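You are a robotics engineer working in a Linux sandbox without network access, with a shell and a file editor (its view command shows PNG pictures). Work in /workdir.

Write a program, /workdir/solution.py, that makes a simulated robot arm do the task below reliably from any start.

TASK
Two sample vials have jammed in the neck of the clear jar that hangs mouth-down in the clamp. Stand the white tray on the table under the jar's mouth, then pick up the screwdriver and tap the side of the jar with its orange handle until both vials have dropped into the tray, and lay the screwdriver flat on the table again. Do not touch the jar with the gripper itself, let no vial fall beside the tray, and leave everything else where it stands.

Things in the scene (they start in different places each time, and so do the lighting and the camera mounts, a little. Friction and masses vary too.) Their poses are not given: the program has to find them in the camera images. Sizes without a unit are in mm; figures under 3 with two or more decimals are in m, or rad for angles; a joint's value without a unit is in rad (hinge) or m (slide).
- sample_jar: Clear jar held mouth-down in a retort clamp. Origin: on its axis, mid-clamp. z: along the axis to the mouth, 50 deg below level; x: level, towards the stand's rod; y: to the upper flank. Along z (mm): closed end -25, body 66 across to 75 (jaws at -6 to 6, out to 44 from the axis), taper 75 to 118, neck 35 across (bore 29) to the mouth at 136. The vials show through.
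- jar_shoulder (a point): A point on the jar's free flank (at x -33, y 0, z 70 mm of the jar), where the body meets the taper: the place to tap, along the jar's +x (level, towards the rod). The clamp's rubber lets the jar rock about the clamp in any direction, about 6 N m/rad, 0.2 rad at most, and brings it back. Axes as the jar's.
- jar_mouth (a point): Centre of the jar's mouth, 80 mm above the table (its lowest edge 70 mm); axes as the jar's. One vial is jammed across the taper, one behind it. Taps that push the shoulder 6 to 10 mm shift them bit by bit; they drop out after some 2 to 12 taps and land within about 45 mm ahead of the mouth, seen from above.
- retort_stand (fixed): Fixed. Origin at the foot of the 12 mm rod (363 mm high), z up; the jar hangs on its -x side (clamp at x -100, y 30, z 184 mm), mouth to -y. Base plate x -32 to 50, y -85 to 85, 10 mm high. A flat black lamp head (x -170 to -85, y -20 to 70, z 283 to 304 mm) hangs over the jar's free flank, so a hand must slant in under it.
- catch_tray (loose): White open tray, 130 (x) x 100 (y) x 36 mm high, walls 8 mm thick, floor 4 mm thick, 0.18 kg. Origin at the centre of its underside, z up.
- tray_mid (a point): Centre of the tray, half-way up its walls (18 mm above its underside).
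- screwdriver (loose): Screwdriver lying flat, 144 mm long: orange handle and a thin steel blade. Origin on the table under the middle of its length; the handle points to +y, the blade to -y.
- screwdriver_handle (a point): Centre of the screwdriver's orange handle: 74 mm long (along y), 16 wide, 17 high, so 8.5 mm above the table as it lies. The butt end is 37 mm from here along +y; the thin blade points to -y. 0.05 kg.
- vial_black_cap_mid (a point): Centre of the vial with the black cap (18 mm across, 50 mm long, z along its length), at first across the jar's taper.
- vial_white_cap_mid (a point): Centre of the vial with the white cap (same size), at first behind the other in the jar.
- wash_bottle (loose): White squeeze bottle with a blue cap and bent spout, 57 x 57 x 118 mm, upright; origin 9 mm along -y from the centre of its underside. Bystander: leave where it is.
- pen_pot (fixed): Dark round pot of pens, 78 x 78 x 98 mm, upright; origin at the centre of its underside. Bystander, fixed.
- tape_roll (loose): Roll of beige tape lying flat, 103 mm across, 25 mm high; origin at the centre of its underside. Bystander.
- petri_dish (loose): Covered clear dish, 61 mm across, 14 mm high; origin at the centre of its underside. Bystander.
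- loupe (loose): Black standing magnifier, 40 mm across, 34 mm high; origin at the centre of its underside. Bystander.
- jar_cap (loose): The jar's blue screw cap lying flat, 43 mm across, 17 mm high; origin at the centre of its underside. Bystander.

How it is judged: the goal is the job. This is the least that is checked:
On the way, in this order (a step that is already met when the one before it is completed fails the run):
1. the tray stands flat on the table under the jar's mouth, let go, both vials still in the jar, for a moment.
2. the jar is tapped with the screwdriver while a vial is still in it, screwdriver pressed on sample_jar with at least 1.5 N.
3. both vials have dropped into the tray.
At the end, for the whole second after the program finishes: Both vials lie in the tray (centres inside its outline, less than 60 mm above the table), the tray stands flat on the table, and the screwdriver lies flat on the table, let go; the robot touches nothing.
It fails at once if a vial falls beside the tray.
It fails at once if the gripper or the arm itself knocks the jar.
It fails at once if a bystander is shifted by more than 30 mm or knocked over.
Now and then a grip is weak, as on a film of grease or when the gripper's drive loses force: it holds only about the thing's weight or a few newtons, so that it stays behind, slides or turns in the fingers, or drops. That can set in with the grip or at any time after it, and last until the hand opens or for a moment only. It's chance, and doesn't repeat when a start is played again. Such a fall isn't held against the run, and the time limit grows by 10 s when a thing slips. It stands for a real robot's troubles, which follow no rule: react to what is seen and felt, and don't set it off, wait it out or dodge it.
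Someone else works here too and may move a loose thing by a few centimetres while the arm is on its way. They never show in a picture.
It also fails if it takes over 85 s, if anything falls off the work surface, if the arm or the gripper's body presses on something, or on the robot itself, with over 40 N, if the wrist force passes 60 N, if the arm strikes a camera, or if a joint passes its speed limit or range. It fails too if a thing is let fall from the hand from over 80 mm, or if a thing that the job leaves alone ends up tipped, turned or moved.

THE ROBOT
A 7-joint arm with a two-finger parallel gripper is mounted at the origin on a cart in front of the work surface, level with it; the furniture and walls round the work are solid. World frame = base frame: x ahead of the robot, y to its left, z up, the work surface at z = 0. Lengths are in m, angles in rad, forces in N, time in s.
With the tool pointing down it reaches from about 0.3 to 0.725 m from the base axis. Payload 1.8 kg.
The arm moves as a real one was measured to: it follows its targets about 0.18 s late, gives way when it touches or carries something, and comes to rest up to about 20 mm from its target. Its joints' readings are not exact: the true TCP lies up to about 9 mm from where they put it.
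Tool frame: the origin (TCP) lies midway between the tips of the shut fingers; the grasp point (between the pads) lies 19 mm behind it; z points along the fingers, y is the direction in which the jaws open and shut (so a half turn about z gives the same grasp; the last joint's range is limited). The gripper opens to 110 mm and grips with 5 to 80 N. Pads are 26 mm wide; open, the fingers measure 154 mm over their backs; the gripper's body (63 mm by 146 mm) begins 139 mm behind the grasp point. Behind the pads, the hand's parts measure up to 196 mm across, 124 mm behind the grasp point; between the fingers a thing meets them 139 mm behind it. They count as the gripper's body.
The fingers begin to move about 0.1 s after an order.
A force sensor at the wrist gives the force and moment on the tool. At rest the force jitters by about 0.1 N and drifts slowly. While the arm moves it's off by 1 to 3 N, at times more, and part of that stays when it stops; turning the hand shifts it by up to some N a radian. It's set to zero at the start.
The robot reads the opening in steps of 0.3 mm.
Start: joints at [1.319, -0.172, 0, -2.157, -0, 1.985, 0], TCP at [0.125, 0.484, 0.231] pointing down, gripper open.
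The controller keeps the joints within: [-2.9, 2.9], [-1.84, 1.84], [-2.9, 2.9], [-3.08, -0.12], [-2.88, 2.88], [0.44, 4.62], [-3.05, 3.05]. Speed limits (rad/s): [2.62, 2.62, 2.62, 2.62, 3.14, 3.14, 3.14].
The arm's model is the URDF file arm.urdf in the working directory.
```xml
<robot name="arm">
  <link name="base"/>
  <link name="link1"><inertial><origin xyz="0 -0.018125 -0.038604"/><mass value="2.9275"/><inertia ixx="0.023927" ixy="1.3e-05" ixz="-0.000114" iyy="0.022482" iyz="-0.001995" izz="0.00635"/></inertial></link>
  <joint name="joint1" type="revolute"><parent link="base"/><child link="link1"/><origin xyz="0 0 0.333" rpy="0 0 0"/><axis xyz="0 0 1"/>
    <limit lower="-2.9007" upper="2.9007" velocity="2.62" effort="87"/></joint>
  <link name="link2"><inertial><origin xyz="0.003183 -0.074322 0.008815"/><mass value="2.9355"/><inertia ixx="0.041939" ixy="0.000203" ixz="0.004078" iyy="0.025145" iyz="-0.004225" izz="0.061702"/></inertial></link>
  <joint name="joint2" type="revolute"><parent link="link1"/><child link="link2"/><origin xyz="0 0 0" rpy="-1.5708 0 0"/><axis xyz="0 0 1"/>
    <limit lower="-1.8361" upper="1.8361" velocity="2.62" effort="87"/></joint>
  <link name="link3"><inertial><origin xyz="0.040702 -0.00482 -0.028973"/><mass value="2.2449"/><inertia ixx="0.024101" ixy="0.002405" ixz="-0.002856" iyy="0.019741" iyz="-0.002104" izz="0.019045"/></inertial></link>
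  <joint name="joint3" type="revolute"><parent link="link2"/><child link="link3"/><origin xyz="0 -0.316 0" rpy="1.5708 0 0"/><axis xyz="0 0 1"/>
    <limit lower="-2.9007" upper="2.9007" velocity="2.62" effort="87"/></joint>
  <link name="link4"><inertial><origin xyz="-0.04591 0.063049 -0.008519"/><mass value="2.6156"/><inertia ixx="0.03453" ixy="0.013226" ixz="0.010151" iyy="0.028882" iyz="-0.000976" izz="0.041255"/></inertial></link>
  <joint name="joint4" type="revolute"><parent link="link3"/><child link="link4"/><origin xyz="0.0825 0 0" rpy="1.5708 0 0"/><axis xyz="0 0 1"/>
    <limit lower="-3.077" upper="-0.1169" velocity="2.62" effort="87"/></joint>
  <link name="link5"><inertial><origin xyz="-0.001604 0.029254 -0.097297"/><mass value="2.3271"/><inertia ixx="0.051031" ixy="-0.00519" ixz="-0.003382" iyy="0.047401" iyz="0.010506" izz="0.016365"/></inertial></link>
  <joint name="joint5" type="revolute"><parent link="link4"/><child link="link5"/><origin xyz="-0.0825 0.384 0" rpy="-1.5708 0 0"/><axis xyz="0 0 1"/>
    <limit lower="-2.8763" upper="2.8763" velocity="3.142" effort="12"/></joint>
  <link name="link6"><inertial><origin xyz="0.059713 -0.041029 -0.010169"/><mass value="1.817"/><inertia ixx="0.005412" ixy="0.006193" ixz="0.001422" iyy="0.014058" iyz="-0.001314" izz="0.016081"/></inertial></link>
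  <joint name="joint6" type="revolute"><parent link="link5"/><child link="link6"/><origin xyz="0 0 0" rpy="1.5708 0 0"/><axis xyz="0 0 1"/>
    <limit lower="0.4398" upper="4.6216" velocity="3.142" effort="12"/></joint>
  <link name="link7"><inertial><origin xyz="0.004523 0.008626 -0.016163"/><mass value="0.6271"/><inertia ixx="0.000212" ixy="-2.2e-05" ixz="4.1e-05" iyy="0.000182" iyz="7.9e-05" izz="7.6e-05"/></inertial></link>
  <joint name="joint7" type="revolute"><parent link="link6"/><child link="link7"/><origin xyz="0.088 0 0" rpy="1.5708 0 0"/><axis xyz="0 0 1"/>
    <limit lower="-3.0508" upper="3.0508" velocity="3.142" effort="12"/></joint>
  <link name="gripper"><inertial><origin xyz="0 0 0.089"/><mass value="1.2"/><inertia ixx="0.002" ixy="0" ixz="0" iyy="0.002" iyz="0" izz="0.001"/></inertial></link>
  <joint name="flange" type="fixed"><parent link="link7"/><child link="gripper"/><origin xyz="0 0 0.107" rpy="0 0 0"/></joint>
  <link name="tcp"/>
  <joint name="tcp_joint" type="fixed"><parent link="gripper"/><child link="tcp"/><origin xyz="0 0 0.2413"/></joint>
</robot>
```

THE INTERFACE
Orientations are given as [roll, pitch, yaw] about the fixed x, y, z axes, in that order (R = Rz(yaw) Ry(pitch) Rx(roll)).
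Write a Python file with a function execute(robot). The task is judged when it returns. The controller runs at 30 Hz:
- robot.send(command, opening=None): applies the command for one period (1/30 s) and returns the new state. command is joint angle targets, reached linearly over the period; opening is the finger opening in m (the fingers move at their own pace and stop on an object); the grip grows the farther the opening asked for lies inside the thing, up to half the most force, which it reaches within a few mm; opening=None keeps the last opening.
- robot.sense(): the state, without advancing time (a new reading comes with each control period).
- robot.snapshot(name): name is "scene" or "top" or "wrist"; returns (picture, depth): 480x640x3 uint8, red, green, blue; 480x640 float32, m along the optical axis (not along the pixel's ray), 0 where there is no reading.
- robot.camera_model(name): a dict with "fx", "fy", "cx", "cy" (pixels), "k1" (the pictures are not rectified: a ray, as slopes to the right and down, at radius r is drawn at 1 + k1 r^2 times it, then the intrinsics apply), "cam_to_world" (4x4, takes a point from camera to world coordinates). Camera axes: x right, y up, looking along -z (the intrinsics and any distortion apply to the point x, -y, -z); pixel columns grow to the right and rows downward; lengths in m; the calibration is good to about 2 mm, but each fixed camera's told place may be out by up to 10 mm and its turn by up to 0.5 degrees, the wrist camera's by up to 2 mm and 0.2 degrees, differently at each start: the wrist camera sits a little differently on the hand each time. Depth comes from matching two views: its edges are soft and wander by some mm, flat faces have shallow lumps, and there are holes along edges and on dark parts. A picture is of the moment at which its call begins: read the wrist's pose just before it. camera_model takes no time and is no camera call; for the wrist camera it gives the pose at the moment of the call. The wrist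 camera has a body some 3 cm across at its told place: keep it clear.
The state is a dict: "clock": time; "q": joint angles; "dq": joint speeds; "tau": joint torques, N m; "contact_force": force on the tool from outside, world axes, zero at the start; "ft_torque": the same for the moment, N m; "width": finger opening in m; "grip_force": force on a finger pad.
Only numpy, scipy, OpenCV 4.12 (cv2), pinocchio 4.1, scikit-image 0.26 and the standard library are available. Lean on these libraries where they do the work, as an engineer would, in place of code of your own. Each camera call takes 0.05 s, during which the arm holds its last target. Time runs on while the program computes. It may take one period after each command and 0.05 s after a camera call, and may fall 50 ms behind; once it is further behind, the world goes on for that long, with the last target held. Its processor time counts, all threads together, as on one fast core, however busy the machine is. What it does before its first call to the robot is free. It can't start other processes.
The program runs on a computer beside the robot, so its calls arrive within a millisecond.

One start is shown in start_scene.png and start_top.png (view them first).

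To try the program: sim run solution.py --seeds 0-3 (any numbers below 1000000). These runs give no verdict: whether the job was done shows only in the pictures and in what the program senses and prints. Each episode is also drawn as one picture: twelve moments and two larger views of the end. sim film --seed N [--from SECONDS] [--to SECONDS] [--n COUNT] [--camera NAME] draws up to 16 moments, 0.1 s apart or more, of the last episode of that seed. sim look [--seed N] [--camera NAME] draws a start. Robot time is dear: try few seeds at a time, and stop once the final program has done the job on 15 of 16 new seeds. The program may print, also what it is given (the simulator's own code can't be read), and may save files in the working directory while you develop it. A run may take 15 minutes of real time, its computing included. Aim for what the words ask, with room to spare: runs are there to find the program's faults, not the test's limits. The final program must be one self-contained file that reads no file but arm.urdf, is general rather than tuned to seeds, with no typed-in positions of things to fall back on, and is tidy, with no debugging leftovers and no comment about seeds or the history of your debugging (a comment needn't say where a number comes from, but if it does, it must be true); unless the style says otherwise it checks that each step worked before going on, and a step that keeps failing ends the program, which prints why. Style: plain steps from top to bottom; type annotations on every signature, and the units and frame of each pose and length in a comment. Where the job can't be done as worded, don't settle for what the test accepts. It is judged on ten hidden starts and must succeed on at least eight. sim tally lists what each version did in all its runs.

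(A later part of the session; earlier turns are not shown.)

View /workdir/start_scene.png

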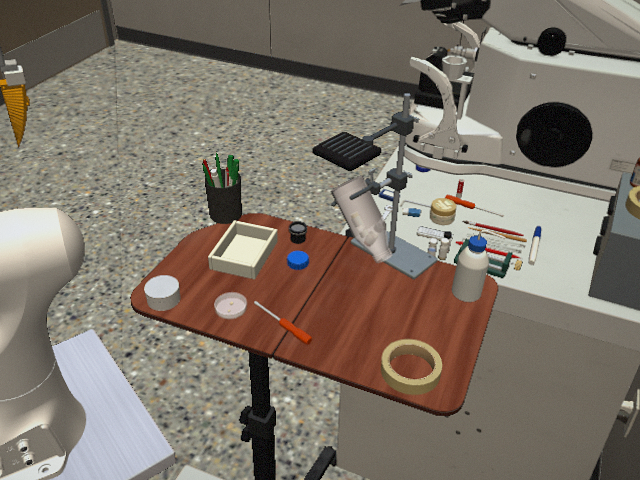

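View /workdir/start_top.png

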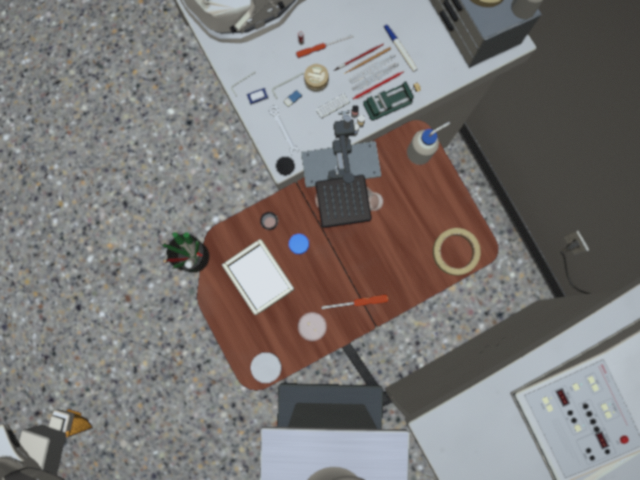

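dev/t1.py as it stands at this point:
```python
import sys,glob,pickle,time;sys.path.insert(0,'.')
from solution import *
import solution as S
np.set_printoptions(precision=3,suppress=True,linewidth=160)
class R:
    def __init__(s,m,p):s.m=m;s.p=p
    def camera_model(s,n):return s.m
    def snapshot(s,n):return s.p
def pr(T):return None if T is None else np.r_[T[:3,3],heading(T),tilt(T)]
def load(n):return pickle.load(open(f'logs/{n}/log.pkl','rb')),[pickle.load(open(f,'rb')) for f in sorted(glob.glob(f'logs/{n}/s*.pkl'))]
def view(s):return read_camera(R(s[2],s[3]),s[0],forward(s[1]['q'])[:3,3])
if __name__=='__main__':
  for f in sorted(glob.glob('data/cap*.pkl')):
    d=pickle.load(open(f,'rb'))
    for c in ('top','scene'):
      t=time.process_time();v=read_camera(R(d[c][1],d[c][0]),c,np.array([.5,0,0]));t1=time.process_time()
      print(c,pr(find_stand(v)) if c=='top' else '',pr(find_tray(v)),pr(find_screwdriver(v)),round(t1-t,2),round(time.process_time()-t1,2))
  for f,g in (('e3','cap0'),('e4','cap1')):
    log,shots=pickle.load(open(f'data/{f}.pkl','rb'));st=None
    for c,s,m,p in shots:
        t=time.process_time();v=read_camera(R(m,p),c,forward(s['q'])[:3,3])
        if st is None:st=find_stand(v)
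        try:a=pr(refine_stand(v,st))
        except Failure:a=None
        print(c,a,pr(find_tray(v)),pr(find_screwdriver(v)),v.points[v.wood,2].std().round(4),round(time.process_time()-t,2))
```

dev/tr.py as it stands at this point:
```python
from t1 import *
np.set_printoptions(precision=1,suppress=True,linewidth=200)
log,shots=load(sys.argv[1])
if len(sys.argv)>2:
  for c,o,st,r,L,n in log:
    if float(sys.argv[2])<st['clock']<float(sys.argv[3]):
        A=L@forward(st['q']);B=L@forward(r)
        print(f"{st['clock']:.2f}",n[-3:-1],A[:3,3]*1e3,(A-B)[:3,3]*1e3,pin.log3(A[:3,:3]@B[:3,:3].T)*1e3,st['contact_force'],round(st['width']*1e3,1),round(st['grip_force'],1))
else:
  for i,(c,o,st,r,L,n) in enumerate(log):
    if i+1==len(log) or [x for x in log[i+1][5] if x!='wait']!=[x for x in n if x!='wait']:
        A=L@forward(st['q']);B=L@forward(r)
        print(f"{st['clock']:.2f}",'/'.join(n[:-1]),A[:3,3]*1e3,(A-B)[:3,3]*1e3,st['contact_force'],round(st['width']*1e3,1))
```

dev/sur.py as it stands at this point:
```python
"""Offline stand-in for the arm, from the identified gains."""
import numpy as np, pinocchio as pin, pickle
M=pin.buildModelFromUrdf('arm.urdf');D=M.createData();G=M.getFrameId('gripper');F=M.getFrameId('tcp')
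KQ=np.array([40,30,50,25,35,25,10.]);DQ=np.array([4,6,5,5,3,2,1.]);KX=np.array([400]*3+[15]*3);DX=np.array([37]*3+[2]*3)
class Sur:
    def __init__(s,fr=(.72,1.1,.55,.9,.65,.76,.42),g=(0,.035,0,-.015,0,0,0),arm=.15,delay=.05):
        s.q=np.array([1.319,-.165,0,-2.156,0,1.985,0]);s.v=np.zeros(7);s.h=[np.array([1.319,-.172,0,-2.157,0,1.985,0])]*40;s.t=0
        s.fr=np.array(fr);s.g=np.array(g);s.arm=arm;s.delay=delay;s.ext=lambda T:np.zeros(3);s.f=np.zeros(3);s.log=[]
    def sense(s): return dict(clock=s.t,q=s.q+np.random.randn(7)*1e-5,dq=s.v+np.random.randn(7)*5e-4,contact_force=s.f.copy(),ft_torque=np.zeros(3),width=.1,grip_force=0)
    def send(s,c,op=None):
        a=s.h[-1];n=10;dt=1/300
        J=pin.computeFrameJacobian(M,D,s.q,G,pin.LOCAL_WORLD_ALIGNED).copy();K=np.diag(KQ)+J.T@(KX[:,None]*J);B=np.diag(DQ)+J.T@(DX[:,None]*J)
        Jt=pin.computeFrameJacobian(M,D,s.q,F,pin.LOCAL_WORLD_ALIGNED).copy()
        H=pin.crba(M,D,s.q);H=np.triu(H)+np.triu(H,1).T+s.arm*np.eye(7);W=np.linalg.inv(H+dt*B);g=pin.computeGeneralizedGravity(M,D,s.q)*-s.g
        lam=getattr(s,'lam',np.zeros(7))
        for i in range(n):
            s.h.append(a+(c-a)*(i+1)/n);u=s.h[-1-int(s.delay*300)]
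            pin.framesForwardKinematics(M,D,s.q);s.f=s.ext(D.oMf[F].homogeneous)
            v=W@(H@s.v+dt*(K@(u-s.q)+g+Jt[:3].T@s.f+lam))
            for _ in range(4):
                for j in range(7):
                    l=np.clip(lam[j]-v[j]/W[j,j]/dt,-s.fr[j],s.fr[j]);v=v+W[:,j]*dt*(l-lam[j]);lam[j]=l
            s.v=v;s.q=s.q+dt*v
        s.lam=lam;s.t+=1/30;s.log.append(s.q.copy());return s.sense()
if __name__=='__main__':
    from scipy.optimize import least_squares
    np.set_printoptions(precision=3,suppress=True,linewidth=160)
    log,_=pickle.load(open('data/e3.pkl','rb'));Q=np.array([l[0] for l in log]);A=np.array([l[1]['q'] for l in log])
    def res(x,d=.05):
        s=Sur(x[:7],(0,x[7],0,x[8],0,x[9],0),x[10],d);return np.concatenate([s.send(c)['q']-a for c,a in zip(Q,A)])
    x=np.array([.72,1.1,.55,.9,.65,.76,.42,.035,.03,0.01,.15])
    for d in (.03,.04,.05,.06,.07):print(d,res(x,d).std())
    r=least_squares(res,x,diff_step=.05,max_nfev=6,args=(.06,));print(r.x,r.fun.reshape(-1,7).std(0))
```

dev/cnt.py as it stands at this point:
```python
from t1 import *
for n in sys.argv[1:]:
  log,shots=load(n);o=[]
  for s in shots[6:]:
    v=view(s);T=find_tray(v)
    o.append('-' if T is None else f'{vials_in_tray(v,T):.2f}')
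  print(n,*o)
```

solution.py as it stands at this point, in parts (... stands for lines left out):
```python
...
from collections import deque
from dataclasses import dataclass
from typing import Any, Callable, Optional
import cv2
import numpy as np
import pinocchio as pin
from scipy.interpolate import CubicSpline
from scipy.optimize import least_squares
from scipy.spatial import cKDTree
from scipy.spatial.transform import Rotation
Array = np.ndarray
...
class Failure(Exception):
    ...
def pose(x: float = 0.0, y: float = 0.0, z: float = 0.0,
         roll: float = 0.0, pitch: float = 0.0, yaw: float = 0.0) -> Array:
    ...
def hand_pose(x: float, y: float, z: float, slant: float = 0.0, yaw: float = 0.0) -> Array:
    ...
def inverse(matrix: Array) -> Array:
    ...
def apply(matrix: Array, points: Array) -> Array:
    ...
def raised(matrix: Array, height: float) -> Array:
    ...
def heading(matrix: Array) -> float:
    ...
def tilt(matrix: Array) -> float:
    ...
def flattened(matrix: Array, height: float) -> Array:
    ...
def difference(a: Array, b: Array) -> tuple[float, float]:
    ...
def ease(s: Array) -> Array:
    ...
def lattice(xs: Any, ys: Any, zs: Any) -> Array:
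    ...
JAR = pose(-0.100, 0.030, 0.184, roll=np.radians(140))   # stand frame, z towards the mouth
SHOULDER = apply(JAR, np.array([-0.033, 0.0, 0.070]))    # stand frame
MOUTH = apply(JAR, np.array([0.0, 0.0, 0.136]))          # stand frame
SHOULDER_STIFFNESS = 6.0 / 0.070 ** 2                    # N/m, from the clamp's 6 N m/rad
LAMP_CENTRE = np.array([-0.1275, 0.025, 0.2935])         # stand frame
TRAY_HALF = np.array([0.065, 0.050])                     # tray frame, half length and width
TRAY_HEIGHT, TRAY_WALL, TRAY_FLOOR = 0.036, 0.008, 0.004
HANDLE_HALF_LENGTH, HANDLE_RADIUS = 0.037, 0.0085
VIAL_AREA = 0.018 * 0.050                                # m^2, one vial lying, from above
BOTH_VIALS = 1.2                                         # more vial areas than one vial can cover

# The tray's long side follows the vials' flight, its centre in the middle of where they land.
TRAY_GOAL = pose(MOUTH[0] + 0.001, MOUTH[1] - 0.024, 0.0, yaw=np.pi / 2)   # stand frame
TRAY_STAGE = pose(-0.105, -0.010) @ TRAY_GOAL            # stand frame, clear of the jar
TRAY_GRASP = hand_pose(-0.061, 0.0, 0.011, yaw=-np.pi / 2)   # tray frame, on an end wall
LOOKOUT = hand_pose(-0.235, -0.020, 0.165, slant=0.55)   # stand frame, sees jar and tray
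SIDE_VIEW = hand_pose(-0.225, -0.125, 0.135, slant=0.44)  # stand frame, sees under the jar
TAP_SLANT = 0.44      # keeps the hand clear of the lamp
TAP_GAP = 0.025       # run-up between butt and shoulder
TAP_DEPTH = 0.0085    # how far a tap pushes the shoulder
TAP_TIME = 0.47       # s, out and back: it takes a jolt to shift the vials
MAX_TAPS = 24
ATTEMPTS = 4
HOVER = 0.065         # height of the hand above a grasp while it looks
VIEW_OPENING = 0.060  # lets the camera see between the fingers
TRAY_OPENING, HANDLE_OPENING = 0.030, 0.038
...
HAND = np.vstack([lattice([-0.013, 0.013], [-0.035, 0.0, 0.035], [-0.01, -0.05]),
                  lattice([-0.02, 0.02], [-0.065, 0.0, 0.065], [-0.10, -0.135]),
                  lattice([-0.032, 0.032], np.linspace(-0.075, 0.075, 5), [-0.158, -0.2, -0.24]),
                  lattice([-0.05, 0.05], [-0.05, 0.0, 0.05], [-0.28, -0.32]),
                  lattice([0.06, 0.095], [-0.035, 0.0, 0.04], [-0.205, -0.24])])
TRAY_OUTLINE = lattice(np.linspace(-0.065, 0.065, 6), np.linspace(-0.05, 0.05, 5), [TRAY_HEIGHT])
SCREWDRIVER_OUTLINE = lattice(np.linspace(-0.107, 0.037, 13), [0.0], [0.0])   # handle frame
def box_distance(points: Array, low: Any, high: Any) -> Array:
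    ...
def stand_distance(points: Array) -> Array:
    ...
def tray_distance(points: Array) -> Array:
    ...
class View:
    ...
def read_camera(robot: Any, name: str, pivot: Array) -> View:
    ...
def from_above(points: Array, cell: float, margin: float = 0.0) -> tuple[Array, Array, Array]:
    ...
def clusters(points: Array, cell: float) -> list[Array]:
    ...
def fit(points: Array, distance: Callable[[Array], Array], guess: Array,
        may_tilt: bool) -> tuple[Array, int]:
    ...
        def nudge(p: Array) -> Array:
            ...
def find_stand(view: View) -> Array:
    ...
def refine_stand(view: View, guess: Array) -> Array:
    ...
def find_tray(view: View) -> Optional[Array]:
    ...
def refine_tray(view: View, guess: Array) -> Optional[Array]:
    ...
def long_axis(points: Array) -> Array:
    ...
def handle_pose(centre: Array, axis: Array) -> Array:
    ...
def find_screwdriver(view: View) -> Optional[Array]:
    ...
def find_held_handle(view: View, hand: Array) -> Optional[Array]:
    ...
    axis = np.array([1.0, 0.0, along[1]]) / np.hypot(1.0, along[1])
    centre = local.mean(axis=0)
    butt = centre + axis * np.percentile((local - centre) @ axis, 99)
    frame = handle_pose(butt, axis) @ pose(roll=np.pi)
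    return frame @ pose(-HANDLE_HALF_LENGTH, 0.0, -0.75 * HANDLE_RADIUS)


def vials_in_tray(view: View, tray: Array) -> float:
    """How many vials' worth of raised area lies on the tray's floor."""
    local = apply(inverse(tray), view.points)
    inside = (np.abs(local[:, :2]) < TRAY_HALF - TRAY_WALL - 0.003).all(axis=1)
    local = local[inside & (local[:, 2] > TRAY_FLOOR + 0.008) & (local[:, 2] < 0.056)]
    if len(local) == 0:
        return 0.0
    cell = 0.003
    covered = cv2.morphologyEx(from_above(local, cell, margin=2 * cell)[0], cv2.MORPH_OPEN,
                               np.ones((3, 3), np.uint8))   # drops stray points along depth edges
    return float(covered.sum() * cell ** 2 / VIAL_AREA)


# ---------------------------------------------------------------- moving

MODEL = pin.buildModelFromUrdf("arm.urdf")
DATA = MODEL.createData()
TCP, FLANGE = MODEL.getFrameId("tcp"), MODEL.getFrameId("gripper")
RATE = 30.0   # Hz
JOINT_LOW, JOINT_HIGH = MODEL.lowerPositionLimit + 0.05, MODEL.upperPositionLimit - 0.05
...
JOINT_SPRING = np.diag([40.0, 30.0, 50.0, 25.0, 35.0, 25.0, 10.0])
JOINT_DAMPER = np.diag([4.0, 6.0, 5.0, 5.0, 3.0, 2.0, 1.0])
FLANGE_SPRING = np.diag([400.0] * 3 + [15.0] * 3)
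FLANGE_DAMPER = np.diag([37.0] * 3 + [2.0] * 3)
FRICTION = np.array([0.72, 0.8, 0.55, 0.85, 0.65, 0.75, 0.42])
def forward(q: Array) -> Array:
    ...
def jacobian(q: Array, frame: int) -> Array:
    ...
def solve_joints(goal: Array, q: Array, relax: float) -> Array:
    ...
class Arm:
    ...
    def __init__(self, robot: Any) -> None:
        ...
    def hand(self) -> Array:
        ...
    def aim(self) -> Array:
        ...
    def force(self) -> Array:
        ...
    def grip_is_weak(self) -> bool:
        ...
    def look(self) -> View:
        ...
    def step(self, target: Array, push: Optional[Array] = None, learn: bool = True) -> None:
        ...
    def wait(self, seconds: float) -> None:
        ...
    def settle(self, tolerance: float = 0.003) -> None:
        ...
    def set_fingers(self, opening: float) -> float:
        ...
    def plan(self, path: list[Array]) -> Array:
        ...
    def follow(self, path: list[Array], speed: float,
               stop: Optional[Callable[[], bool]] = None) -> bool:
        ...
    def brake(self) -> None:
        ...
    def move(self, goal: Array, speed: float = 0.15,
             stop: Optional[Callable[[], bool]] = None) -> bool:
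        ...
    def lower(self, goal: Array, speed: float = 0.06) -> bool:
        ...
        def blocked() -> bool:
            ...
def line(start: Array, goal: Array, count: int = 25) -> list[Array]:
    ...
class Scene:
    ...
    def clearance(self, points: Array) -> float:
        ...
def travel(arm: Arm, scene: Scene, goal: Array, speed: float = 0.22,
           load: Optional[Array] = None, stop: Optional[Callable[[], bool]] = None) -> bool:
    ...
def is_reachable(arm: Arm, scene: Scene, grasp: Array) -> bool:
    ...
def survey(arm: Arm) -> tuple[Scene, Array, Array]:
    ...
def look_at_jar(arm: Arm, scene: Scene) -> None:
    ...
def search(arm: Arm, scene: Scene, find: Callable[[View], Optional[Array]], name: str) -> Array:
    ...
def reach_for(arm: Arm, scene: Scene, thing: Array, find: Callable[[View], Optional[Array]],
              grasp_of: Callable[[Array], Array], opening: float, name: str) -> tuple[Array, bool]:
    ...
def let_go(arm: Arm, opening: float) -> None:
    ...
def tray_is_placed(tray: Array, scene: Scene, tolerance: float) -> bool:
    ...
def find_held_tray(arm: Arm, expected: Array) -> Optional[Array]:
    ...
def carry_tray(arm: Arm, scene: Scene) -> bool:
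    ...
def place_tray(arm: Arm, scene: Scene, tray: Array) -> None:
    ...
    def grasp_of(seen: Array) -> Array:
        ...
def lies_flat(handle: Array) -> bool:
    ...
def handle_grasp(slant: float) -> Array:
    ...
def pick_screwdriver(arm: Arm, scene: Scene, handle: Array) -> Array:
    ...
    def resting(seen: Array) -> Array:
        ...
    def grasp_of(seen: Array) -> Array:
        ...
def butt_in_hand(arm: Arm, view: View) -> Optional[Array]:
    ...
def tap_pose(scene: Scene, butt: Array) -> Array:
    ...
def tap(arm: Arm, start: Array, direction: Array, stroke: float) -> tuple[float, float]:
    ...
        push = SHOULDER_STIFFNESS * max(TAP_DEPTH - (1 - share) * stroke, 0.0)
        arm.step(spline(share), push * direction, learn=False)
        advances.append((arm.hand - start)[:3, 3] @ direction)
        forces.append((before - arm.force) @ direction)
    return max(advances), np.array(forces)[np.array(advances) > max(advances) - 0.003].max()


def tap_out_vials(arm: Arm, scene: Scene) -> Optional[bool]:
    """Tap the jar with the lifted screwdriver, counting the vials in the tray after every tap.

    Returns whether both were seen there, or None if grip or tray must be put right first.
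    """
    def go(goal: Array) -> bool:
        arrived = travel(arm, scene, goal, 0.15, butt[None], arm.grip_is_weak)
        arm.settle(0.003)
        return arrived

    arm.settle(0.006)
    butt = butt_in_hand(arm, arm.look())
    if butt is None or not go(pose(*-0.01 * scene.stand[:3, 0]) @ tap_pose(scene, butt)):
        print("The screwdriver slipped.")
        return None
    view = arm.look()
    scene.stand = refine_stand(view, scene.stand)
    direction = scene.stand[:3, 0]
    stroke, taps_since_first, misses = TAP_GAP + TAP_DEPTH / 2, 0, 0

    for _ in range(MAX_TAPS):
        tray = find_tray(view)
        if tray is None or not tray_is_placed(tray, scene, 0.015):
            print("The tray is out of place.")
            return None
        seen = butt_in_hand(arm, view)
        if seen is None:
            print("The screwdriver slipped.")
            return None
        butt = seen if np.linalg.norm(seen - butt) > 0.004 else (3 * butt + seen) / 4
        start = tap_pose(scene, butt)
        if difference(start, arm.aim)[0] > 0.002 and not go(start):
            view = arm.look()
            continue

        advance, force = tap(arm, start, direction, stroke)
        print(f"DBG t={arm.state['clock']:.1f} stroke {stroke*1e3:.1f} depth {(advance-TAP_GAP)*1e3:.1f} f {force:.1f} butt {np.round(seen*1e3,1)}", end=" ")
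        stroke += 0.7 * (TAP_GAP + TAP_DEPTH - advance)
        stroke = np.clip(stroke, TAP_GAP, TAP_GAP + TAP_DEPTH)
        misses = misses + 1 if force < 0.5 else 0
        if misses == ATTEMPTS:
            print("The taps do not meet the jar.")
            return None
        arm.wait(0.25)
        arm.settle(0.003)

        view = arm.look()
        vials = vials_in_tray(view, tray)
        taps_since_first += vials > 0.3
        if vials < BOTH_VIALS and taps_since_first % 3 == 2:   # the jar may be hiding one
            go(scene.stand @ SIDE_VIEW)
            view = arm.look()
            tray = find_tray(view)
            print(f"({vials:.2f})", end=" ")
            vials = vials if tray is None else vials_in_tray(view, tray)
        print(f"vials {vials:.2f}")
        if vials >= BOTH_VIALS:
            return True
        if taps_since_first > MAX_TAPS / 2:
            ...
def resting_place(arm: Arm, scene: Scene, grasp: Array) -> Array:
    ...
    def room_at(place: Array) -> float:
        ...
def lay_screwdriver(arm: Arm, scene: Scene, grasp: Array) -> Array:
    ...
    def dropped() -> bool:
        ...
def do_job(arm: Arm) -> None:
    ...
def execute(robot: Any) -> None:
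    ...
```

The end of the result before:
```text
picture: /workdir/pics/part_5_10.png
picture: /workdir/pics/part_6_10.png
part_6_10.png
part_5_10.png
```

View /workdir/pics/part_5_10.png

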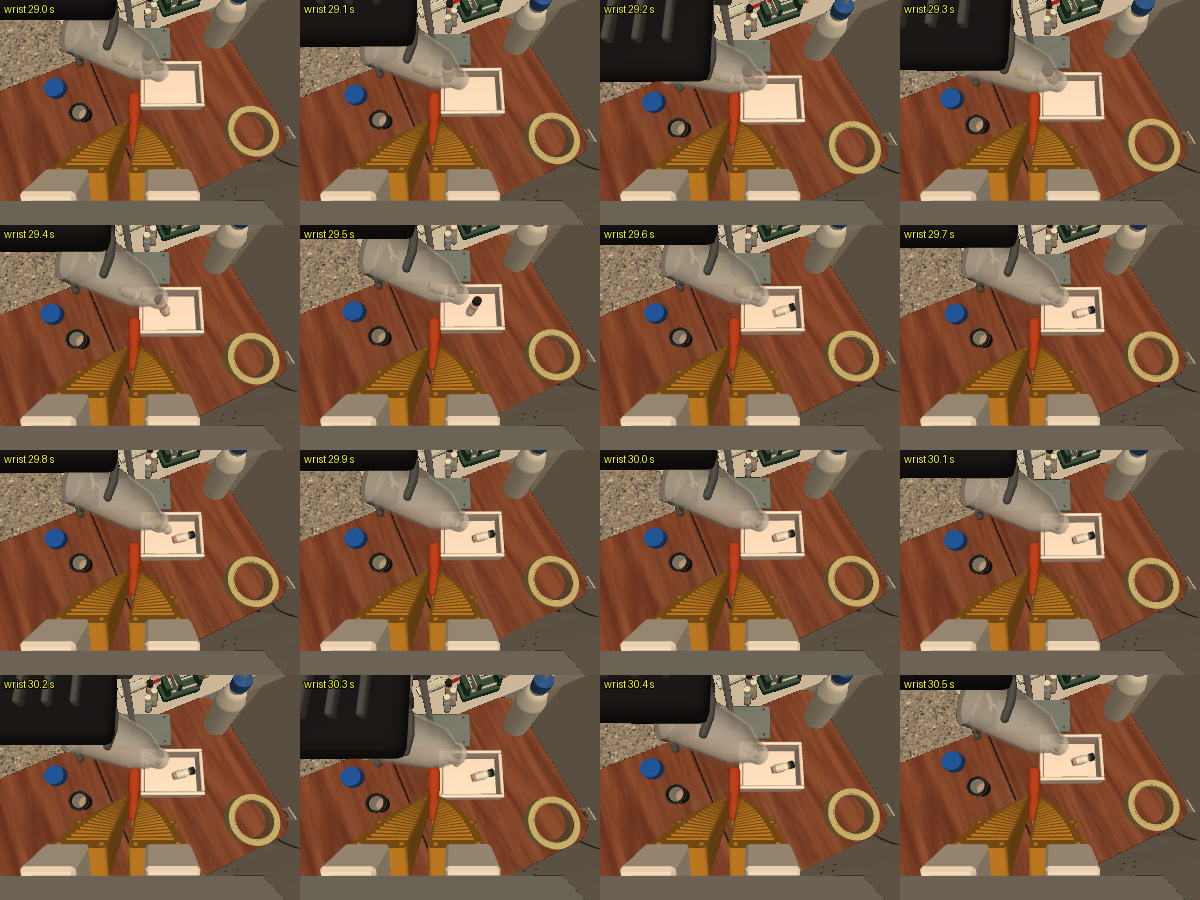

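```bash
cd /workdir; cat > dev/cnt2.py <<'E'
from t1 import *
for n in sys.argv[1:]:
  log,shots=load(n);o=[]
  for s in shots[6:]:
    if s[1]['clock']<15:continue
    v=view(s);T=find_tray(v)
    if T is None:o.append('-');continue
    l=apply(inverse(T),v.points)
    l=l[(np.abs(l[:,:2])<TRAY_HALF-TRAY_WALL-.004).all(1)&(l[:,2]>.012)&(l[:,2]<.045)]
    cs=clusters(l,.003);big=[c for c in cs if len(c)>=12]
    sz=sorted(cv2.minAreaRect(np.vstack(big)[:,:2].astype(np.float32)*1e3)[1]) if big else (0,0)
    o.append(f"{[len(c) for c in cs[:3]]}{sz[1]:.0f}x{sz[0]:.0f}".replace(' ','') if cs else '0')
  print(n,*o)
E
python dev/cnt2.py 1 2 3 4 5 6 7 8 9 10 11 12 13 14 15
```

```text
1 0 0 [7,1]0x0 0 [2]0x0 0 0 0 0 0 [1,1]0x0 [190,3,1]46x16 [197,193]65x47 [192,189]63x48 [349,305,1]66x47 [274,264]67x47
2 [1]0x0 [1,1]0x0 [1]0x0 0 0 [1,1]0x0 [1]0x0 0 [1]0x0 [195,52,1]73x17 [188,171]56x46 [187,142,1]55x45
3 0 [1]0x0 [1]0x0 0 [4,1]0x0 [1]0x0 0 0 [2,2]0x0 [2]0x0 0 [1]0x0 [195]49x17 [363,9,1]54x50 [338,28,6]108x59
4 [1]0x0 [1]0x0 [1]0x0 0 [1,1]0x0 [1]0x0 [1]0x0 [1]0x0 [1,1]0x0 [1,1]0x0 [2]0x0 [1]0x0 0 [196,2,1]51x16 [396]53x41 [201,180,1]50x43 [317,294]49x43 [269,234]50x41
5 [2]0x0 [9,2,1]0x0 [6,3]0x0 0 0 [1]0x0 0 [1]0x0 [6,3,1]0x0 [1,1]0x0 [191,1,1]50x16 [195,40]93x42 [192,53]100x40 [195,53,2]100x41 [193,53,1]100x41 [191,54]100x41 [197,56]100x41 [197,56,1]100x43 [195,63,1]101x41 [190,58,1]101x41 [191,57]101x40 [195,54,1]101x40 [196,54,1]101x40 [191,53]100x40
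6 [1]0x0 0 0 0 0 [1]0x0 0 [2]0x0 [184]52x17 [191,160,1]114x31 [190,126,2]113x30 [372,196]113x28 [304,175,1]110x27
7 [1]0x0 0 [11,5]0x0 [1,1]0x0 0 [1]0x0 0 0 0 [197,1]48x17 [112,40,5]68x20 [186,157,1]60x52 [192,138,1]62x49 [363,169,1]64x49 [303,163,1]62x49
8 0 [1]0x0 [9,1,1]0x0 0 0 0 [1,1]0x0 0 [1]0x0 [194,1,1]49x16 [195,130]60x50 [314,154]59x50 [312,135]60x50
9 [1]0x0 [2]0x0 0 [1]0x0 [1,1]0x0 0 [1]0x0 [1]0x0 0 [408]48x36 [598,1]50x36 [589]49x35
10 [1,1,1]0x0 [1,1]0x0 0 [1]0x0 0 [1,1]0x0 [2]0x0 [1]0x0 [1]0x0 [1]0x0 [170,31]68x17 [182,156]80x48 [283,178,1]83x48 [273,161]80x48
11 0 0 0 0 [1,1]0x0 0 [1,1,1]0x0 0 0 0 [1]0x0 [1,1]0x0 [1,1,1]0x0 [2]0x0 [2]0x0 [315,3]45x37 [334,1]48x47 [473]49x48 [275,172,1]50x47
12 0 [1,1]0x0 [2,1]0x0 0 [1,1]0x0 [1]0x0 [2]0x0 0 [196,180,1]115x21 [320,264,1]113x25 [316,253]114x25
13 [2]0x0 0 0 0 [2,1,1]0x0 [1,1]0x0 [1,1]0x0 [1]0x0 [1]0x0 [272,1]49x37 [206,192]68x46 [309,278]67x48 [292,279]67x49
14 [78]14x3 0 [1]0x0 [1]0x0 [1]0x0 0 [1]0x0 [1]0x0 0 0 [199]53x17 [200,160]80x48 [322,164,1]80x48 [307,165]79x48
15 [3]0x0 [1]0x0 [1]0x0 0 [1]0x0 [1,1,1]0x0 [1]0x0 0 [1]0x0 [199,2]50x16 [199,1]50x17 [191,36]86x37 [202,1]49x16 [195,1]48x16 [204]51x16 [193,39,1]86x38 [190,1,1]48x17 [203,1,1]49x17 [204,1]51x16 [191,35]86x37 [203,2,1]49x16 [199]49x16 [201,2,2]50x16 [184,37]87x36 [207]50x17 [197,1,1]50x16 [319,40]91x36 [300,50]91x37
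```

```bash
cd /workdir; python - <<'E'
s=open('solution.py').read()
def rep(a,b):
    global s
    assert a in s,a
    s=s.replace(a,b)
a=s.index('def vials_in_tray');b=s.index('# ---------------------------------------------------------------- moving')
s=s[:a]+'''def footprint(points: Array) -> Array:
    """Width and length (m) of the smallest rectangle round the points, seen from above."""
    return np.sort(cv2.minAreaRect((1000 * points[:, :2]).astype(np.float32))[1]) / 1000


def count_vials(view: View, tray: Array) -> int:
    """Vials seen in the tray: two if what lies on its floor spreads further than one vial can."""
    local = apply(inverse(tray), view.points)
    inside = (np.abs(local[:, :2]) < TRAY_HALF - TRAY_WALL - 0.004).all(axis=1)
    local = local[inside & (local[:, 2] > TRAY_FLOOR + 0.008) & (local[:, 2] < 0.045)]
    pieces = [p for p in clusters(local, 0.003) if len(p) >= 20 and footprint(p)[0] > 0.005]
    if not pieces:
        return 0
    return 2 if (footprint(np.vstack(pieces)) > VIAL_SIZE + 0.010).any() else 1


'''+s[b:]
import re
s=re.sub(r"VIAL_AREA = .*\n","VIAL_SIZE = np.array([0.018, 0.050])                     # across and along\n",s)
s=re.sub(r"BOTH_VIALS = .*\n","",s)
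rep("MOUTH[0] + 0.001","MOUTH[0] + 0.003")
rep("SIDE_VIEW = hand_pose(-0.225, -0.125, 0.135, slant=0.44)  # stand","SIDE_VIEW = hand_pose(-0.2, -0.14, 0.125, slant=0.44)    # stand")
a=s.index("        view = arm.look()\n        vials = vials_in_tray");b=s.index("        if taps_since_first > MAX")
s=s[:a]+'''        view = arm.look()
        vials = count_vials(view, tray)
        taps_since_first += vials > 0
        if vials == 1 and taps_since_first % 3 == 1:
            # The second vial often follows by itself, and the jar may hide it in the tray.
            arm.wait(0.6)
            view = arm.look()
            print(f"(wait {count_vials(view, tray)})", end=" ")
            if count_vials(view, tray) < 2:
                go(scene.stand @ SIDE_VIEW)
                view = arm.look()
                print(f"(side)", end=" ")
        print(f"vials {vials}")
        if both_in_tray(view) and both_in_tray(view := arm.look()):
            return True
'''+s[b:]
rep('''def tap_out_vials''','''def both_in_tray(view: View) -> bool:
    tray = find_tray(view)
    return tray is not None and count_vials(view, tray) == 2


def tap_out_vials''')
open('solution.py','w').write(s)
w=open('dev/wrap.txt').read()
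w=w.replace("            st=robot.send(c,o);f=sys._getframe(1);a=f.f_locals['self']\n","            f=sys._getframe(1);a=f.f_locals['self']\n").replace("            log.append(","""            if FAULT:
                fn,cnt,dur,op=FAULT
                if fn in names and s.n<cnt:s.n+=1
                if cnt<=s.n<cnt+dur:
                    if s.n==cnt:print('FAULT',FAULT,robot.sense()['clock'])
                    s.n+=1;o=op
            st=robot.send(c,o)
            log.append(""").replace("    class P:\n","    class P:\n        n=0\n")
open('dev/wrap.txt','w').write(w)
E
cat > dev/go.sh <<'E'
cd /workdir; f=dev/logged${3:-}.py; (cat solution.py; echo "FAULT=${2:-None}"; cat dev/wrap.txt) > $f; sim run $f --seeds $1
E
sed -i 's/vials_in_tray(v,T):.2f/count_vials(v,T)/' dev/v5.py dev/cnt.py
sh dev/go.sh 11 "('carry_tray',58,8,0.03)"; sh dev/go.sh 12 "('tap',25,8,0.03)"; sh dev/go.sh 13 "('carry_tray',165,8,0.03)"
```

```text
seed 11: ran (1.56 s, 0.21 s of it while the program computed)
  peaks (forces smoothed over 0.04 s; joint_speed as a share of its limit): {'wrist_N': 0.04, 'joint_speed': 0.0}
  printed:
    Stopped: a pose is out of the arm's reach.
    log 16 clock 0.2583
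1 run
seed 12: ran (50.67 s, 0.72 s of it while the program computed)
  peaks (forces smoothed over 0.04 s; joint_speed as a share of its limit): {'wrist_N': 6.78, 'joint_speed': 0.64}
  printed:
    DBG tray [-0.5  5.3  0.5] -0.005 0.002
    DBG t=26.4 stroke 29.2 depth 6.0 f 6.3 butt [47.8  0.9 16.9] vials 0
    FAULT ('tap', 25, 8, 0.03) 27.2333
    DBG t=27.6 stroke 31.0 depth 8.6 f 7.0 butt [47.9  0.9 17. ] vials 0
    The screwdriver slipped.
    DBG tray [-7.8  5.1  0.3] -0.002 0.002
    DBG t=38.3 stroke 29.2 depth 5.6 f 7.0 butt [47.6 -0.6 23.5] vials 0
    DBG t=39.5 stroke 31.3 depth 6.5 f 7.8 butt [47.5 -0.3 23.3] (wait 1) (side) vials 1
    DBG t=43.4 stroke 32.6 depth 7.4 f 8.2 butt [47.   0.3 23.8] vials 2
    DBG room 0.053 [-0.215 -0.08 ] -1.1
    Done: both vials are in the tray and the screwdriver lies on the table.
    log 17 clock 49.3167
seed 12 drawn, picture: /workdir/pics/film_35_12.png
1 run
seed 13: ran (38.6 s, 0.65 s of it while the program computed)
  peaks (forces smoothed over 0.04 s; joint_speed as a share of its limit): {'wrist_N': 6.86, 'joint_speed': 0.65}; upsets: ['catch_tray was moved 32 mm at 1.4 s']
  printed:
    FAULT ('carry_tray', 165, 8, 0.03) 13.5167
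    DBG tray [-0.1  3.3  0.5] -0.005 0.002
    DBG t=28.0 stroke 29.2 depth 6.8 f 5.7 butt [48.4  1.7 17.4] vials 0
    DBG t=29.2 stroke 30.5 depth 7.6 f 7.3 butt [47.8  1.9 17. ] vials 0
    DBG t=30.4 stroke 31.1 depth 7.9 f 8.1 butt [47.5  1.8 17. ] vials 0
    DBG t=31.7 stroke 31.5 depth 8.3 f 8.4 butt [48.5  1.9 17.3] vials 2
    DBG room 0.066 [-0.23 -0.08] -1.1
    Done: both vials are in the tray and the screwdriver lies on the table.
    log 18 clock 37.3
seed 13 drawn, picture: /workdir/pics/film_36_13.png
1 run
```

```bash
cd /workdir; cat > dev/k1.py <<'E'
from t1 import *
_,shots=load(16);v=view(shots[0]);st=find_stand(v);print(pr(st))
q=shots[0][1]['q'];S.JOINT_LOW=S.JOINT_LOW-0
P=line(forward(q),st@LOOKOUT)
for a,b in zip(P,P[1:]):
    d,an=difference(a,b);q=solve_joints(b,q,min(8*d+an,.2));print(q,b[:3,3])
E
python dev/k1.py 2>&1 | tail -22; python dev/tr.py 17 | sed -n 36,70p; sim film --seed 12 --from 27 --to 36 --n 12 --camera wrist
```

View /workdir/pics/part_7_12.png

```text
[ 1.28  -0.304 -0.02  -2.321 -0.038  2.052  0.06 ] [0.151 0.441 0.223]
[ 1.255 -0.371 -0.028 -2.397 -0.059  2.08   0.088] [0.165 0.42  0.22 ]
[ 1.227 -0.438 -0.036 -2.468 -0.081  2.105  0.115] [0.178 0.398 0.217]
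[ 1.194 -0.503 -0.043 -2.535 -0.104  2.128  0.138] [0.191 0.377 0.215]
[ 1.158 -0.567 -0.051 -2.599 -0.126  2.148  0.159] [0.205 0.355 0.212]
[ 1.119 -0.63  -0.06  -2.658 -0.149  2.166  0.177] [0.218 0.334 0.209]
[ 1.076 -0.691 -0.069 -2.714 -0.172  2.183  0.191] [0.231 0.312 0.207]
[ 1.03  -0.751 -0.08  -2.767 -0.195  2.199  0.202] [0.245 0.291 0.204]
[ 0.979 -0.807 -0.093 -2.816 -0.219  2.214  0.208] [0.258 0.269 0.201]
[ 0.926 -0.86  -0.108 -2.861 -0.242  2.231  0.21 ] [0.271 0.248 0.198]
[ 0.87  -0.908 -0.126 -2.902 -0.266  2.248  0.209] [0.285 0.226 0.196]
[ 0.811 -0.951 -0.148 -2.939 -0.293  2.269  0.205] [0.298 0.205 0.193]
[ 0.751 -0.987 -0.174 -2.972 -0.321  2.292  0.199] [0.311 0.184 0.19 ]
[ 0.69  -1.014 -0.204 -3.001 -0.351  2.32   0.192] [0.325 0.162 0.188]
[ 0.627 -1.03  -0.237 -3.025 -0.382  2.353  0.184] [0.338 0.141 0.185]
Traceback (most recent call last):
  File "/workdir/dev/k1.py", line 6, in <module>
    d,an=difference(a,b);q=solve_joints(b,q,min(8*d+an,.2));print(q,b[:3,3])
                           ~~~~~~~~~~~~^^^^^^^^^^^^^^^^^^^^
  File "/workdir/solution.py", line 417, in solve_joints
    raise Failure("a pose is out of the arm's reach")
solution.Failure: a pose is out of the arm's reach
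25.84 tap_out_vials/go/settle/wait [495.2  -4.8 125.9] [0.5 0.3 0.6] [ 0.   0.6 -0.5] 14.1
26.44 tap_out_vials/tap [492.4  -5.6 121.5] [-2.4 -0.5 -3.8] [-0.4  1.2 -0.8] 14.1
26.71 tap_out_vials/wait [494.9  -5.1 127.2] [0.1 0.  1.8] [ 0.1  0.5 -0.2] 14.1
26.91 tap_out_vials/settle [493.6  -5.6 124.1] [-1.1 -0.5 -1.3] [ 0.   0.3 -0.3] 14.1
27.63 tap_out_vials/tap [493.8  -6.3 122.1] [-0.9 -1.2 -3.4] [-1.1  1.3 -0.5] 25.2
27.90 tap_out_vials/wait [495.   -4.5 127.9] [0.3 0.6 2.4] [-0.2  0.3  0.1] 0.6
28.10 tap_out_vials/settle [493.6  -5.  124.5] [-1.1  0.1 -1. ] [ 0.1  0.4 -0.1] 0.6
28.69 lay_screwdriver/let_go/set_fingers/wait [494.1  -5.2 124.8] [-0.7 -0.1 -0.7] [0.3 0.6 0.1] 37.9
29.02 lay_screwdriver/let_go/move/follow [496.5  -4.8 134.7] [ 1.7  0.3 -0.8] [0.3 0.8 1.3] 37.9
29.23 lay_screwdriver/let_go/wait [496.2  -4.8 136.7] [1.5 0.3 1.2] [-0.1  0.6 -0.1] 55.5
29.36 lay_screwdriver/let_go/settle/wait [496.   -4.8 136.5] [1.3 0.3 0.9] [0.2 0.7 0.2] 59.7
30.41 lay_screwdriver/search/travel/follow [406.9 -57.7 199. ] [-0.3  1.  -1. ] [-0.2 -0.1  0.6] 60.0
30.54 lay_screwdriver/search/settle/wait [406.8 -58.  197.5] [-0.4  0.7 -2.5] [-0.2  0.6 -0.3] 60.0
32.91 pick_screwdriver/reach_for/travel/follow [519.6 -30.4  72.6] [-0.  -0.4 -0.1] [-0.9  0.7 -0.5] 60.0
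33.04 pick_screwdriver/reach_for/settle/wait [519.7 -30.4  72.7] [ 0.  -0.4 -0.1] [-0.6  0.6 -0. ] 60.0
34.09 pick_screwdriver/reach_for/lower/move/follow [517.7 -28.5   6.4] [ 0.4 -1.4 -1.3] [-0.3  0.5 -0.8] 37.9
34.23 pick_screwdriver/reach_for/lower/settle/wait [518.2 -28.3   7.3] [ 0.9 -1.2 -0.4] [0.2 0.5 0.4] 37.9
34.59 pick_screwdriver/set_fingers/wait [518.2 -28.    7.5] [ 1.  -0.9 -0.3] [-0.5  0.3  0.4] 14.4
35.42 pick_screwdriver/move/follow [516.6 -26.3  73.8] [-0.6  0.8  1.1] [-0.4  0.7  0.4] 14.4
35.62 tap_out_vials/settle [515.5 -26.6  71.8] [-1.8  0.5 -1. ] [-0.3  0.3 -0.7] 14.4
37.08 tap_out_vials/go/travel/follow [481.6  -8.6 130.7] [-0.8 -0.8 -0.5] [ 0.4  0.9 -0.2] 14.4
37.21 tap_out_vials/go/settle/wait [481.6  -8.6 130.7] [-0.9 -0.8 -0.6] [ 0.2  0.8 -0.4] 14.4
37.59 tap_out_vials/go/travel/follow [489.9  -9.2 131.2] [-2.6 -0.6 -0.1] [-0.1  0.5 -0.4] 14.4
37.73 tap_out_vials/go/settle/wait [491.4  -9.  131.2] [-1.1 -0.5 -0.1] [-0.1  0.5 -0.5] 14.4
38.33 tap_out_vials/tap [490.2  -9.4 127.3] [-2.4 -0.9 -4. ] [-0.1  0.9 -0.7] 14.4
38.59 tap_out_vials/wait [492.5  -9.2 133. ] [ 0.  -0.7  1.7] [ 0.   0.7 -0.2] 14.4
38.79 tap_out_vials/settle [491.4  -9.  130.1] [-1.2 -0.5 -1.1] [-0.2  0.4 -0.7] 14.4
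39.51 tap_out_vials/tap [490.8  -9.5 127.4] [-1.7 -0.9 -3.8] [-0.4  0.9 -0.5] 14.4
39.77 tap_out_vials/wait [492.6  -8.8 132.9] [ 0.1 -0.3  1.7] [ 0.1  0.2 -0.1] 14.4
39.98 tap_out_vials/settle [491.3  -8.6 129.8] [-1.2 -0.  -1.4] [-0.3  0.9 -0.4] 14.4
40.62 tap_out_vials/wait [491.7  -8.6 130.1] [-0.8  0.  -1.2] [-0.1  0.7 -0.2] 14.4
41.51 tap_out_vials/go/travel/follow [ 516.2 -130.2  123.4] [ 1.8  1.2 -1.6] [ 0.7 -0.8 -0.4] 14.4
41.67 tap_out_vials/go/settle [ 515.8 -129.2  123.6] [ 1.4  2.2 -1.4] [ 0.1  1.1 -0.5] 14.4
42.67 tap_out_vials/go/travel/follow [491.8 -10.4 132.9] [-0.7 -2.2  1.5] [-0.1  1.5 -0.2] 14.4
42.81 tap_out_vials/go/settle/wait [491.4 -10.6 132.1] [-1.1 -2.3  0.7] [-0.2  0.6 -0.4] 14.4
picture: /workdir/pics/part_7_12.png
```

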